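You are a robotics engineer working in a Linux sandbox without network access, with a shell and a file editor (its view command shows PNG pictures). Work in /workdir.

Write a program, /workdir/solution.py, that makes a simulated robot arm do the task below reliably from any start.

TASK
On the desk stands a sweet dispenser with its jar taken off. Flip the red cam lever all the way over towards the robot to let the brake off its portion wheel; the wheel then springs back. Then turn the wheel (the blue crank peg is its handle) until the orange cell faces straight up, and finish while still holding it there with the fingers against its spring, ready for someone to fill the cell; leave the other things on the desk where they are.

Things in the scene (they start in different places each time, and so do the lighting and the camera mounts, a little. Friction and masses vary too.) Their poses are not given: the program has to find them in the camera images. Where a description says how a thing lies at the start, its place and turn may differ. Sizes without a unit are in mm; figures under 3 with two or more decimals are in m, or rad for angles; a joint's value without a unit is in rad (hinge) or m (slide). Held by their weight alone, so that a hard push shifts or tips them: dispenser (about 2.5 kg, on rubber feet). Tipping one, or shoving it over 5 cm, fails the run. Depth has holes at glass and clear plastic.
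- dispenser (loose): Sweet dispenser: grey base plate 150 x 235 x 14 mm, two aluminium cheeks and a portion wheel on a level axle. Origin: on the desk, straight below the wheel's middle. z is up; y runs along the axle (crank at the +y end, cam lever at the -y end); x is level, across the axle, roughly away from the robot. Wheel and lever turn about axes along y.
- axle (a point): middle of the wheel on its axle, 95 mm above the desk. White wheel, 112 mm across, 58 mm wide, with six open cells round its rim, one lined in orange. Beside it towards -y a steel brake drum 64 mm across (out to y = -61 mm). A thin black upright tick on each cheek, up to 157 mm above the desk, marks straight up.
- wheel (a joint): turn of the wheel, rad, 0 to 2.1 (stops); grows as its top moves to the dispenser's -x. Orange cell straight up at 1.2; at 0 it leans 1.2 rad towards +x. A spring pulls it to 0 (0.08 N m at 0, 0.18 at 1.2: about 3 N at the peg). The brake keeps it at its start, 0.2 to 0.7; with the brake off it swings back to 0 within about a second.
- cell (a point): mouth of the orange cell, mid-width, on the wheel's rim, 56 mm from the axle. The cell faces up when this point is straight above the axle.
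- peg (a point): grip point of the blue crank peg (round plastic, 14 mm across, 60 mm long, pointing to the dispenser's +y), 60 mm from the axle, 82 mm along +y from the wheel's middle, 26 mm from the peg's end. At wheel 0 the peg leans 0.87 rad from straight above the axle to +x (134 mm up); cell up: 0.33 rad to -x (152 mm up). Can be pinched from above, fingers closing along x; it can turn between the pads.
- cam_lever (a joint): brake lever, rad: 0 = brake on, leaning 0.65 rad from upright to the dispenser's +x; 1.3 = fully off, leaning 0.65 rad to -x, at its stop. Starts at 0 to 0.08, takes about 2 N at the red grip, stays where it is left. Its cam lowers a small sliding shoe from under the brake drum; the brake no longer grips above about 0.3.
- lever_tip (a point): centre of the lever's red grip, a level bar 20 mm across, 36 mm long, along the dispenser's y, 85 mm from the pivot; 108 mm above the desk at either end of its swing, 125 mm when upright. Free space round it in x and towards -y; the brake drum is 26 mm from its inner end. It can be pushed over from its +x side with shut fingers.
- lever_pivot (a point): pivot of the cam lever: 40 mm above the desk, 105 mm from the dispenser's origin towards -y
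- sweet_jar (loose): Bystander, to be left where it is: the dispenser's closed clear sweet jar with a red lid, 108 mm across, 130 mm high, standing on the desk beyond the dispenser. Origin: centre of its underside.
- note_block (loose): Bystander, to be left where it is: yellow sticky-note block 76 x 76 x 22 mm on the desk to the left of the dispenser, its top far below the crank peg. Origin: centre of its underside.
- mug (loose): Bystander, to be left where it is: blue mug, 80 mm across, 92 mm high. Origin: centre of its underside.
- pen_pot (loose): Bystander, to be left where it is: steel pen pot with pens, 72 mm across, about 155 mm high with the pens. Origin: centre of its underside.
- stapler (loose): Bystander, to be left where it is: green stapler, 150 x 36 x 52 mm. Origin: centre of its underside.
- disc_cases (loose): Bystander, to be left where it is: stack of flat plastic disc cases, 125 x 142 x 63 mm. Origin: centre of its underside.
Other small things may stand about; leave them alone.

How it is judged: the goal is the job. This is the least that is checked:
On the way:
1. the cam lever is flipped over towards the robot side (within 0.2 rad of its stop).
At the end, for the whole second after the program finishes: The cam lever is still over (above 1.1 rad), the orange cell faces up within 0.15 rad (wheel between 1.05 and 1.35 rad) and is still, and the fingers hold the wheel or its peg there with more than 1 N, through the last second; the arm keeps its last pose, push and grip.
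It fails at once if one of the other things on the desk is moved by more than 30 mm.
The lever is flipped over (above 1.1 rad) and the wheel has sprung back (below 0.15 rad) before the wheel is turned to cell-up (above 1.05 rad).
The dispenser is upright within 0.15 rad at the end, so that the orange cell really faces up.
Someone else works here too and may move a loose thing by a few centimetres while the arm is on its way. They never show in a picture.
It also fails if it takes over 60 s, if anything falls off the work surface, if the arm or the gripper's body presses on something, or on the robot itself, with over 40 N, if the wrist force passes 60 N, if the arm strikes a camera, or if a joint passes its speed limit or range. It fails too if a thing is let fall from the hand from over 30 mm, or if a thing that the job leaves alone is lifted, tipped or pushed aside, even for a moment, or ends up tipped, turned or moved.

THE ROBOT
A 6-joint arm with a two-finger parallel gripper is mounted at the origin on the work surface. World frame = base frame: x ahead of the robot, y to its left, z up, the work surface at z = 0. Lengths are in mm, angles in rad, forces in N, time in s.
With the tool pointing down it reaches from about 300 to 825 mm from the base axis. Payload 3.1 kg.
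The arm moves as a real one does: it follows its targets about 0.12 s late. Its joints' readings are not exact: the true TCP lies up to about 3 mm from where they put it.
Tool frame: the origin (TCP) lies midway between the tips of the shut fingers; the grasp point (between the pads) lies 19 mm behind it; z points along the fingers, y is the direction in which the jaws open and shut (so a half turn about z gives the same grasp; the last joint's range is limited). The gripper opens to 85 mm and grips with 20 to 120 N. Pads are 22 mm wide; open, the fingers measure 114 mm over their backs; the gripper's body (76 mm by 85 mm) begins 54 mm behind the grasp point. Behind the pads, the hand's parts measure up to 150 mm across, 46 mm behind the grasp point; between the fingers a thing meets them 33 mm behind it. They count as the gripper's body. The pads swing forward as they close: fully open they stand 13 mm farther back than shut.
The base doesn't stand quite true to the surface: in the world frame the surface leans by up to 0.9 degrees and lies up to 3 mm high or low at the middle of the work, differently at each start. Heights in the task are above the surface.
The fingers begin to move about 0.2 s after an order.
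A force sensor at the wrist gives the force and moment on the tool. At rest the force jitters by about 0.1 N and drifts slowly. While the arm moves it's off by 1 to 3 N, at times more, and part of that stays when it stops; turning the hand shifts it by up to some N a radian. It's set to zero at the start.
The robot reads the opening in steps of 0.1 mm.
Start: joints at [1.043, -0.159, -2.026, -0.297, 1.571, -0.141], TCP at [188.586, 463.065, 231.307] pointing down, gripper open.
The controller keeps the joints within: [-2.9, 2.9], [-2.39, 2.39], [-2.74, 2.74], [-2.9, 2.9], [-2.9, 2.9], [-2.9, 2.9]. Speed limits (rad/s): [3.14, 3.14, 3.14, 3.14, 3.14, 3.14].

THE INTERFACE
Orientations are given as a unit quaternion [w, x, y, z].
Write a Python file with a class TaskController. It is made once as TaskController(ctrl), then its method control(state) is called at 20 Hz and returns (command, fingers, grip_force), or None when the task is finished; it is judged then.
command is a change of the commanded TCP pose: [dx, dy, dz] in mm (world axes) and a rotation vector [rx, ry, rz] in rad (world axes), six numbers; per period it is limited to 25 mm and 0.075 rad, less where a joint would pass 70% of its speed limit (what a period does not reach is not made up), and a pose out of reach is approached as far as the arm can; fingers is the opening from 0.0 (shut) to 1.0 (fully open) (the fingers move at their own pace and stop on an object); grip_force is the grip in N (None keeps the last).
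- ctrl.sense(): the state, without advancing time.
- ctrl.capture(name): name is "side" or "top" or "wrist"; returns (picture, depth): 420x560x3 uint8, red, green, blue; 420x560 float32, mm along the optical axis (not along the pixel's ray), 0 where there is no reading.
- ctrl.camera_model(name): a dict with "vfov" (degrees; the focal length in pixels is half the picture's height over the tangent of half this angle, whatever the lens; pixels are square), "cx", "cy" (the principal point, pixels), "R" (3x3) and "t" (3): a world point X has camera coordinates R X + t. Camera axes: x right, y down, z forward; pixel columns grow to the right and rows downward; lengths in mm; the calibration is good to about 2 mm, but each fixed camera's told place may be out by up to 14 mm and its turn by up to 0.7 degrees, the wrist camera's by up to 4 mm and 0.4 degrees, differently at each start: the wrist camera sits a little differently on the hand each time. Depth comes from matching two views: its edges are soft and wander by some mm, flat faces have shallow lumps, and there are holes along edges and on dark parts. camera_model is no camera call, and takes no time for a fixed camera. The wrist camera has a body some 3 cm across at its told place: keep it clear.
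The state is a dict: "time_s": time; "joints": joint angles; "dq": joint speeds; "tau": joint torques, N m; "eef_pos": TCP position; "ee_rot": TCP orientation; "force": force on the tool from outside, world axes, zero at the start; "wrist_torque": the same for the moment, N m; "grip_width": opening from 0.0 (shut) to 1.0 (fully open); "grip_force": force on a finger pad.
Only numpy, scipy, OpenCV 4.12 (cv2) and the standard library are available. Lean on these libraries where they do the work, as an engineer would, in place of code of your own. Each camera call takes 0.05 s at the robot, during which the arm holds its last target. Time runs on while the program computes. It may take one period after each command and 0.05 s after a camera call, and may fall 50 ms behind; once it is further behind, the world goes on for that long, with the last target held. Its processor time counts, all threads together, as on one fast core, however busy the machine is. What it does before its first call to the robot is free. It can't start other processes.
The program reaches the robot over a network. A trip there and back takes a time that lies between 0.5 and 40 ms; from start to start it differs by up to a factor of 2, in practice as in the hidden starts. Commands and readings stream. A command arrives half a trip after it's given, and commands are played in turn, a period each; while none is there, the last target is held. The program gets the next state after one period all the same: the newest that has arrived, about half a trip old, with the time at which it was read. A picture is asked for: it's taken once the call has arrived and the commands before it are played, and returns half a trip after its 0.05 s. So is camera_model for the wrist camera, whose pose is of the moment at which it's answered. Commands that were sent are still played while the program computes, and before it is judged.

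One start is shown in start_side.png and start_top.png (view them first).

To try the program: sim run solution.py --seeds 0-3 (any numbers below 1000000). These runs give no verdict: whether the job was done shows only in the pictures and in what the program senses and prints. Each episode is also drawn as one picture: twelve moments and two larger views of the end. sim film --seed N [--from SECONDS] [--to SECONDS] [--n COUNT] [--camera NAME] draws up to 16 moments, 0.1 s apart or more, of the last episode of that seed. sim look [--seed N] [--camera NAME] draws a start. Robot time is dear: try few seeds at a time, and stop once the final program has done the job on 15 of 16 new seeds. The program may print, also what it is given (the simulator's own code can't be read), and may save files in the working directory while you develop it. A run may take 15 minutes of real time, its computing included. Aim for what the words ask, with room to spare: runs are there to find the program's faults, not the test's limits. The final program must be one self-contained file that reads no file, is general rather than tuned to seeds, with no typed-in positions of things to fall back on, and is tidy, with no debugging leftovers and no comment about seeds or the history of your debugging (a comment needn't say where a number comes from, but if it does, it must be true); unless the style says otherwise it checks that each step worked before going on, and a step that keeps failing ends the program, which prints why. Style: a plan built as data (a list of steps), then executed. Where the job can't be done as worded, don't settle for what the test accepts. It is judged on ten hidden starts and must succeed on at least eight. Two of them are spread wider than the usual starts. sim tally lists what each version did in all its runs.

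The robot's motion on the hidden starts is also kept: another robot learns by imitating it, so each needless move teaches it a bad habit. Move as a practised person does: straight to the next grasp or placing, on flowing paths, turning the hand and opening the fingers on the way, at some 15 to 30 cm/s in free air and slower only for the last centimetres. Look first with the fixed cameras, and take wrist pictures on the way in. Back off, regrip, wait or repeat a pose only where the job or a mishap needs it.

View /workdir/start_side.png

View /workdir/start_top.png

```bash
cd /workdir; ls -la; sim --help; sim run --help; sim look --help; sim film --help; nproc; python3 -V
```

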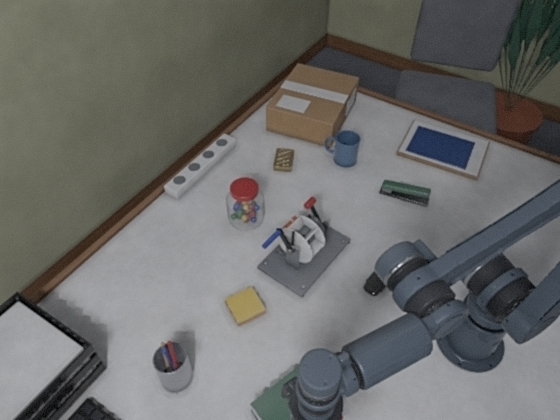

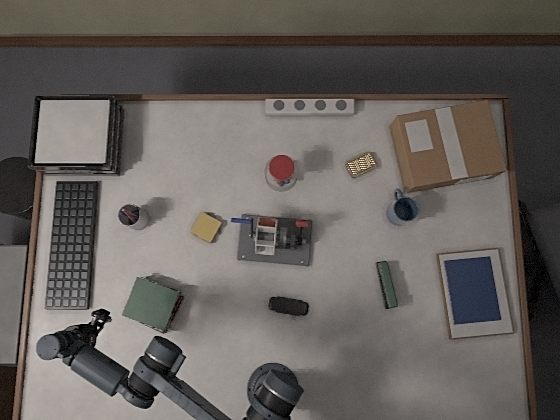

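```text
total 648
drwxr-xr-x  3 agent agent   4096 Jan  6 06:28 .
drwxr-xr-x 23 root  root    4096 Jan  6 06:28 ..
drwxr-xr-x  2 agent agent   4096 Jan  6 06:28 pics
-rw-r--r--  1 agent agent 321627 Jan  1  1970 start_side.png
-rw-r--r--  1 agent agent 325830 Jan  1  1970 start_top.png
usage: sim [-h] {run,look,film,tally} ...

positional arguments:
  {run,look,film,tally}

options:
  -h, --help            show this help message and exit
usage: sim run [-h] [--seeds SEEDS] [--film] program

positional arguments:
  program

options:
  -h, --help     show this help message and exit
  --seeds SEEDS
  --film
usage: sim look [-h] [--seed SEED] [--camera CAMERA]

options:
  -h, --help       show this help message and exit
  --seed SEED
  --camera CAMERA
usage: sim film [-h] [--seed SEED] [--from START] [--to STOP] [--n N]
                [--camera CAMERA]

options:
  -h, --help       show this help message and exit
  --seed SEED
  --from START
  --to STOP
  --n N
  --camera CAMERA
4
Python 3.13.15
```

```bash
cd /workdir; mkdir -p data; cat > grab.py <<'E'
import numpy as np, pickle, time, os
class TaskController:
    def __init__(s, ctrl):
        s.c=ctrl
    def control(s, st):
        d={'st':st}
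        for n in ('top','side','wrist'):
            d[n]=(s.c.capture(n), s.c.camera_model(n))
        print(st); print({n:d[n][1] for n in ('top','side','wrist')})
        k=len(os.listdir('data'))
        pickle.dump(d,open('data/g%02d.pkl'%k,'wb'))
        return None
E
time sim run grab.py --seeds 0-5; ls data pics
```

```text
seed 0: ran (1.46 s)
  peaks (forces smoothed over 0.04 s; joint_speed as a share of its limit): {'wrist_N': 0.07, 'joint_speed': 0.0}
  printed:
    {'time_s': 0.0, 'joints': array([ 1.0437499 , -0.15849571, -2.03289736, -0.28942882,  1.57285472,
           -0.14101519]), 'dq': array([ 0.00082099, -0.00167444, -0.00293311, -0.0012434 , -0.00227228,
           -0.0001997 ]), 'tau': array([-5.58136111e-03, -2.35711103e+01,  1.81986211e+01, -4.45351872e+00,
           -5.51085380e-03,  1.39557097e-02]), 'eef_pos': array([185.81454604, 459.99079354, 226.07771571]), 'ee_rot': array([ 0.00216574,  0.82959556,  0.55831882, -0.00682723]), 'force': array([0., 0., 0.]), 'wrist_torque': array([-4.20564495e-05, -5.91747680e-04,  3.57954326e-04]), 'grip_force': 0.0, 'grip_width': 0.9997306791569086}
    {'top': {'vfov': 49.150744427006565, 'cx': 272.81155874916055, 'cy': 206.44198760574423, 'R': array([[-0.01300194, -0.99988472, -0.00784232],
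           [-0.98722568,  0.01408208, -0.15870459],
           [ 0.15879673,  0.00567867, -0.98729497]]), 't': array([ -12.97561578,  564.54711632, 1430.23294992])}, 'side': {'vfov': 47.13336006865187, 'cx': 289.57739590282245, 'cy': 209.53404468909793, 'R': array([[-0.82195111, -0.56945124,  0.01103014],
           [-0.43758319,  0.61897827, -0.65221688],
           [ 0.36457829, -0.54091699, -0.75795216]]), 't': array([ 438.50411241,  316.29119456, 1143.87780994])}, 'wrist': {'vfov': 60.28068585895793, 'cx': 278.7414063889552, 'cy': 214.30140795830349, 'R': array([[ 0.92620926, -0.37698856, -0.0040049 ],
           [-0.35655903, -0.879369  ,  0.31555638],
           [-0.12248293, -0.29084325, -0.94889838]]), 't': array([ -3.08357562, 428.89651171, 529.10303518])}}
seed 1: ran (1.46 s)
  peaks (forces smoothed over 0.04 s; joint_speed as a share of its limit): {'wrist_N': 0.02, 'joint_speed': 0.0}
  printed:
    {'time_s': 0.0, 'joints': array([ 1.04638733, -0.15848402, -2.03289637, -0.28944478,  1.57304241,
           -0.1409966 ]), 'dq': array([-1.13892881e-05, -4.87459738e-04, -2.73942796e-03, -8.78972336e-06,
            2.68188604e-03,  2.33176233e-03]), 'tau': array([ -0.15973039, -23.2660789 ,  18.25900588,  -4.45329866,
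             0.02706926,   0.03244248]), 'eef_pos': array([184.56493712, 460.50458145, 226.07586758]), 'ee_rot': array([ 0.00208926,  0.82886408,  0.55940404, -0.00686303]), 'force': array([0., 0., 0.]), 'wrist_torque': array([0.00685869, 0.0045722 , 0.00258443]), 'grip_force': 0.0, 'grip_width': 0.9997306791569086}
    {'top': {'vfov': 49.150744427006565, 'cx': 272.81155874916055, 'cy': 206.44198760574423, 'R': array([[-0.01976215, -0.99976339, -0.00908983],
           [-0.98782562,  0.02092771, -0.15415114],
           [ 0.15430489,  0.00593281, -0.98800547]]), 't': array([  18.45799013,  550.96176879, 1448.66173232])}, 'side': {'vfov': 47.13336006865187, 'cx': 289.57739590282245, 'cy': 209.53404468909793, 'R': array([[-8.43044770e-01, -5.37843371e-01,  1.57067322e-04],
           [-4.07634852e-01,  6.38758334e-01, -6.52550089e-01],
           [ 3.50869411e-01, -5.50192966e-01, -7.57745575e-01]]), 't': array([ 453.98274637,  298.97560151, 1168.23204358])}, 'wrist': {'vfov': 60.28068585895793, 'cx': 278.7414063889552, 'cy': 214.30140795830349, 'R': array([[ 0.92719939, -0.37454471, -0.00418973],
           [-0.35418988, -0.8803397 ,  0.31551789],
           [-0.12186394, -0.29106404, -0.94891038]]), 't': array([ -2.99369423, 428.9218787 , 529.08959064])}}
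seed 2: ran (1.46 s)
  peaks (forces smoothed over 0.04 s; joint_speed as a share of its limit): {'wrist_N': 0.07, 'joint_speed': 0.0}
  printed:
    {'time_s': 0.0, 'joints': array([ 1.04301409, -0.15848936, -2.03290664, -0.28926742,  1.57274635,
           -0.14099143]), 'dq': array([-0.00059938, -0.00208369,  0.00179835,  0.00120663,  0.00167489,
           -0.00215238]), 'tau': array([ 3.31930815e-02, -2.37269589e+01,  1.81895835e+01, -4.44942707e+00,
           -9.52081851e-04, -2.50207379e-02]), 'eef_pos': array([186.15396562, 459.80563841, 226.03651622]), 'ee_rot': array([ 0.00225066,  0.8298069 ,  0.55800364, -0.00688405]), 'force': array([0., 0., 0.]), 'wrist_torque': array([-0.00010529,  0.00099642,  0.00075139]), 'grip_force': 0.0, 'grip_width': 0.9997306791569086}
    {'top': {'vfov': 49.150744427006565, 'cx': 272.81155874916055, 'cy': 206.44198760574423, 'R': array([[ 0.01311005, -0.99986073,  0.0103268 ],
           [-0.98543839, -0.01467054, -0.16939878],
           [ 0.16952669, -0.00795559, -0.98549349]]), 't': array([ -25.60130904,  570.62008287, 1450.94674578])}, 'side': {'vfov': 47.13336006865187, 'cx': 289.57739590282245, 'cy': 209.53404468909793, 'R': array([[-0.82590909, -0.56367604, -0.01197931],
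           [-0.41875498,  0.6275179 , -0.65640349],
           [ 0.37751616, -0.53711321, -0.75431489]]), 't': array([ 467.06346408,  322.35193165, 1175.68305332])}, 'wrist': {'vfov': 60.28068585895793, 'cx': 278.7414063889552, 'cy': 214.30140795830349, 'R': array([[ 0.92592172, -0.3776951 , -0.0039224 ],
           [-0.35723223, -0.87903569,  0.31572361],
           [-0.12269519, -0.29093414, -0.94884309]]), 't': array([ -3.11971196, 428.80869293, 529.12122976])}}
seed 3: ran (1.46 s)
  peaks (forces smoothed over 0.04 s; joint_speed as a share of its limit): {'wrist_N': 0.11, 'joint_speed': 0.0}
  printed:
    {'time_s': 0.0, 'joints': array([ 1.03844107, -0.15848797, -2.03291101, -0.28942868,  1.57141064,
           -0.1410006 ]), 'dq': array([-2.78164593e-03,  5.75192785e-04,  6.74090103e-05,  1.45582326e-03,
           -8.36071489e-04, -1.65463384e-03]), 'tau': array([ 2.17083796e-01, -2.38016715e+01,  1.81695861e+01, -4.41227343e+00,
            2.81446079e-02, -4.93761621e-03]), 'eef_pos': array([188.54080723, 458.82332773, 226.06600857]), 'ee_rot': array([ 0.00280287,  0.8310762 ,  0.55611318, -0.00652942]), 'force': array([0., 0., 0.]), 'wrist_torque': array([-0.00539947,  0.00084571,  0.00411615]), 'grip_force': 0.0, 'grip_width': 0.9997306791569086}
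    {'top': {'vfov': 49.150744427006565, 'cx': 272.81155874916055, 'cy': 206.44198760574423, 'R': array([[ 0.02354563, -0.99971487, -0.00397206],
           [-0.98794321, -0.02265989, -0.15314941],
           [ 0.15301573,  0.00753017, -0.98819506]]), 't': array([ -13.9251438 ,  539.09100734, 1456.15736659])}, 'side': {'vfov': 47.13336006865187, 'cx': 289.57739590282245, 'cy': 209.53404468909793, 'R': array([[-0.83370987, -0.55218744, -0.00410839],
           [-0.39730365,  0.60499539, -0.69002202],
           [ 0.38350705, -0.57364589, -0.72377671]]), 't': array([ 433.16761768,  319.22763194, 1154.80812254])}, 'wrist': {'vfov': 60.28068585895793, 'cx': 278.7414063889552, 'cy': 214.30140795830349, 'R': array([[ 0.92420171, -0.38189609, -0.00256325],
           [-0.36161193, -0.87723263,  0.31575262],
           [-0.12283326, -0.29089221, -0.94883809]]), 't': array([ -3.75449849, 428.77789507, 529.1700513 ])}}
seed 4: ran (1.46 s)
  peaks (forces smoothed over 0.04 s; joint_speed as a share of its limit): {'wrist_N': 0.05, 'joint_speed': 0.0}
  printed:
    {'time_s': 0.0, 'joints': array([ 1.04539654, -0.15848711, -2.03289516, -0.28943327,  1.5726486 ,
           -0.14100093]), 'dq': array([-4.33999258e-08, -2.71461295e-04, -1.28875124e-03, -1.41603667e-03,
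           -1.04522916e-03,  4.22630269e-04]), 'tau': array([-1.10700843e-01, -2.33254052e+01,  1.82293437e+01, -4.44425659e+00,
           -3.55366253e-02, -1.89601629e-02]), 'eef_pos': array([185.0991797 , 460.27359774, 226.07550361]), 'ee_rot': array([ 0.00226453,  0.82913926,  0.5589964 , -0.00678128]), 'force': array([0., 0., 0.]), 'wrist_torque': array([ 0.00095782, -0.00179145,  0.0083831 ]), 'grip_force': 0.0, 'grip_width': 0.9997306791569086}
    {'top': {'vfov': 49.150744427006565, 'cx': 272.81155874916055, 'cy': 206.44198760574423, 'R': array([[ 0.00648161, -0.99993571, -0.00930392],
           [-0.98729639, -0.004922  , -0.15881316],
           [ 0.15875716,  0.01021509, -0.98726482]]), 't': array([-1.10313839e+00,  5.55380263e+02,  1.44884392e+03])}, 'side': {'vfov': 47.13336006865187, 'cx': 289.57739590282245, 'cy': 209.53404468909793, 'R': array([[-0.84594483, -0.53308732,  0.01397366],
           [-0.41846341,  0.64735198, -0.63704301],
           [ 0.33055367, -0.54475071, -0.77070159]]), 't': array([ 430.68272443,  309.64084799, 1172.85941327])}, 'wrist': {'vfov': 60.28068585895793, 'cx': 278.7414063889552, 'cy': 214.30140795830349, 'R': array([[ 0.92682543, -0.37547335, -0.00379329],
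           [-0.35518059, -0.87992247,  0.31556806],
           [-0.1218252 , -0.2911292 , -0.94889536]]), 't': array([ -3.17558747, 428.88844277, 529.10807776])}}
seed 5: ran (1.46 s)
  peaks (forces smoothed over 0.04 s; joint_speed as a share of its limit): {'wrist_N': 0.06, 'joint_speed': 0.0}
  printed:
    {'time_s': 0.0, 'joints': array([ 1.04401858, -0.15849559, -2.03291198, -0.2894356 ,  1.57309463,
           -0.14100975]), 'dq': array([ 1.64125197e-04,  2.06857917e-03, -1.32236096e-03, -1.96828026e-03,
            4.23400278e-04,  2.44144507e-05]), 'tau': array([-2.42128707e-02, -2.38382329e+01,  1.81478641e+01, -4.42567964e+00,
           -4.49259648e-02,  1.62532536e-02]), 'eef_pos': array([185.64101861, 460.06580316, 226.07120308]), 'ee_rot': array([ 0.00206048,  0.82952241,  0.55842721, -0.00688286]), 'force': array([0., 0., 0.]), 'wrist_torque': array([-0.00806782, -0.00283754, -0.0006883 ]), 'grip_force': 0.0, 'grip_width': 0.9997306791569086}
    {'top': {'vfov': 49.150744427006565, 'cx': 272.81155874916055, 'cy': 206.44198760574423, 'R': array([[-2.14547333e-02, -9.99769774e-01,  3.05328392e-04],
           [-9.87342265e-01,  2.11400377e-02, -1.57188900e-01],
           [ 1.57146256e-01, -3.67390954e-03, -9.87568507e-01]]), 't': array([  -6.72048171,  549.27664271, 1434.3166956 ])}, 'side': {'vfov': 47.13336006865187, 'cx': 289.57739590282245, 'cy': 209.53404468909793, 'R': array([[-0.83815546, -0.54464448, -0.02928847],
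           [-0.39361285,  0.64115821, -0.65877543],
           [ 0.37757695, -0.54062791, -0.75176932]]), 't': array([ 451.20537081,  309.99718009, 1165.20568586])}, 'wrist': {'vfov': 60.28068585895793, 'cx': 278.7414063889552, 'cy': 214.30140795830349, 'R': array([[ 0.92630547, -0.37674952, -0.00424012],
           [-0.35626634, -0.87949512,  0.31553546],
           [-0.122607  , -0.29077161, -0.94890431]]), 't': array([ -2.97478487, 428.91609635, 529.08713906])}}
6 run
data:
g00.pkl
g01.pkl
g02.pkl
g03.pkl
g04.pkl
g05.pkl

pics:

real	0m7.633s
user	0m0.021s
sys	0m0.009s
```

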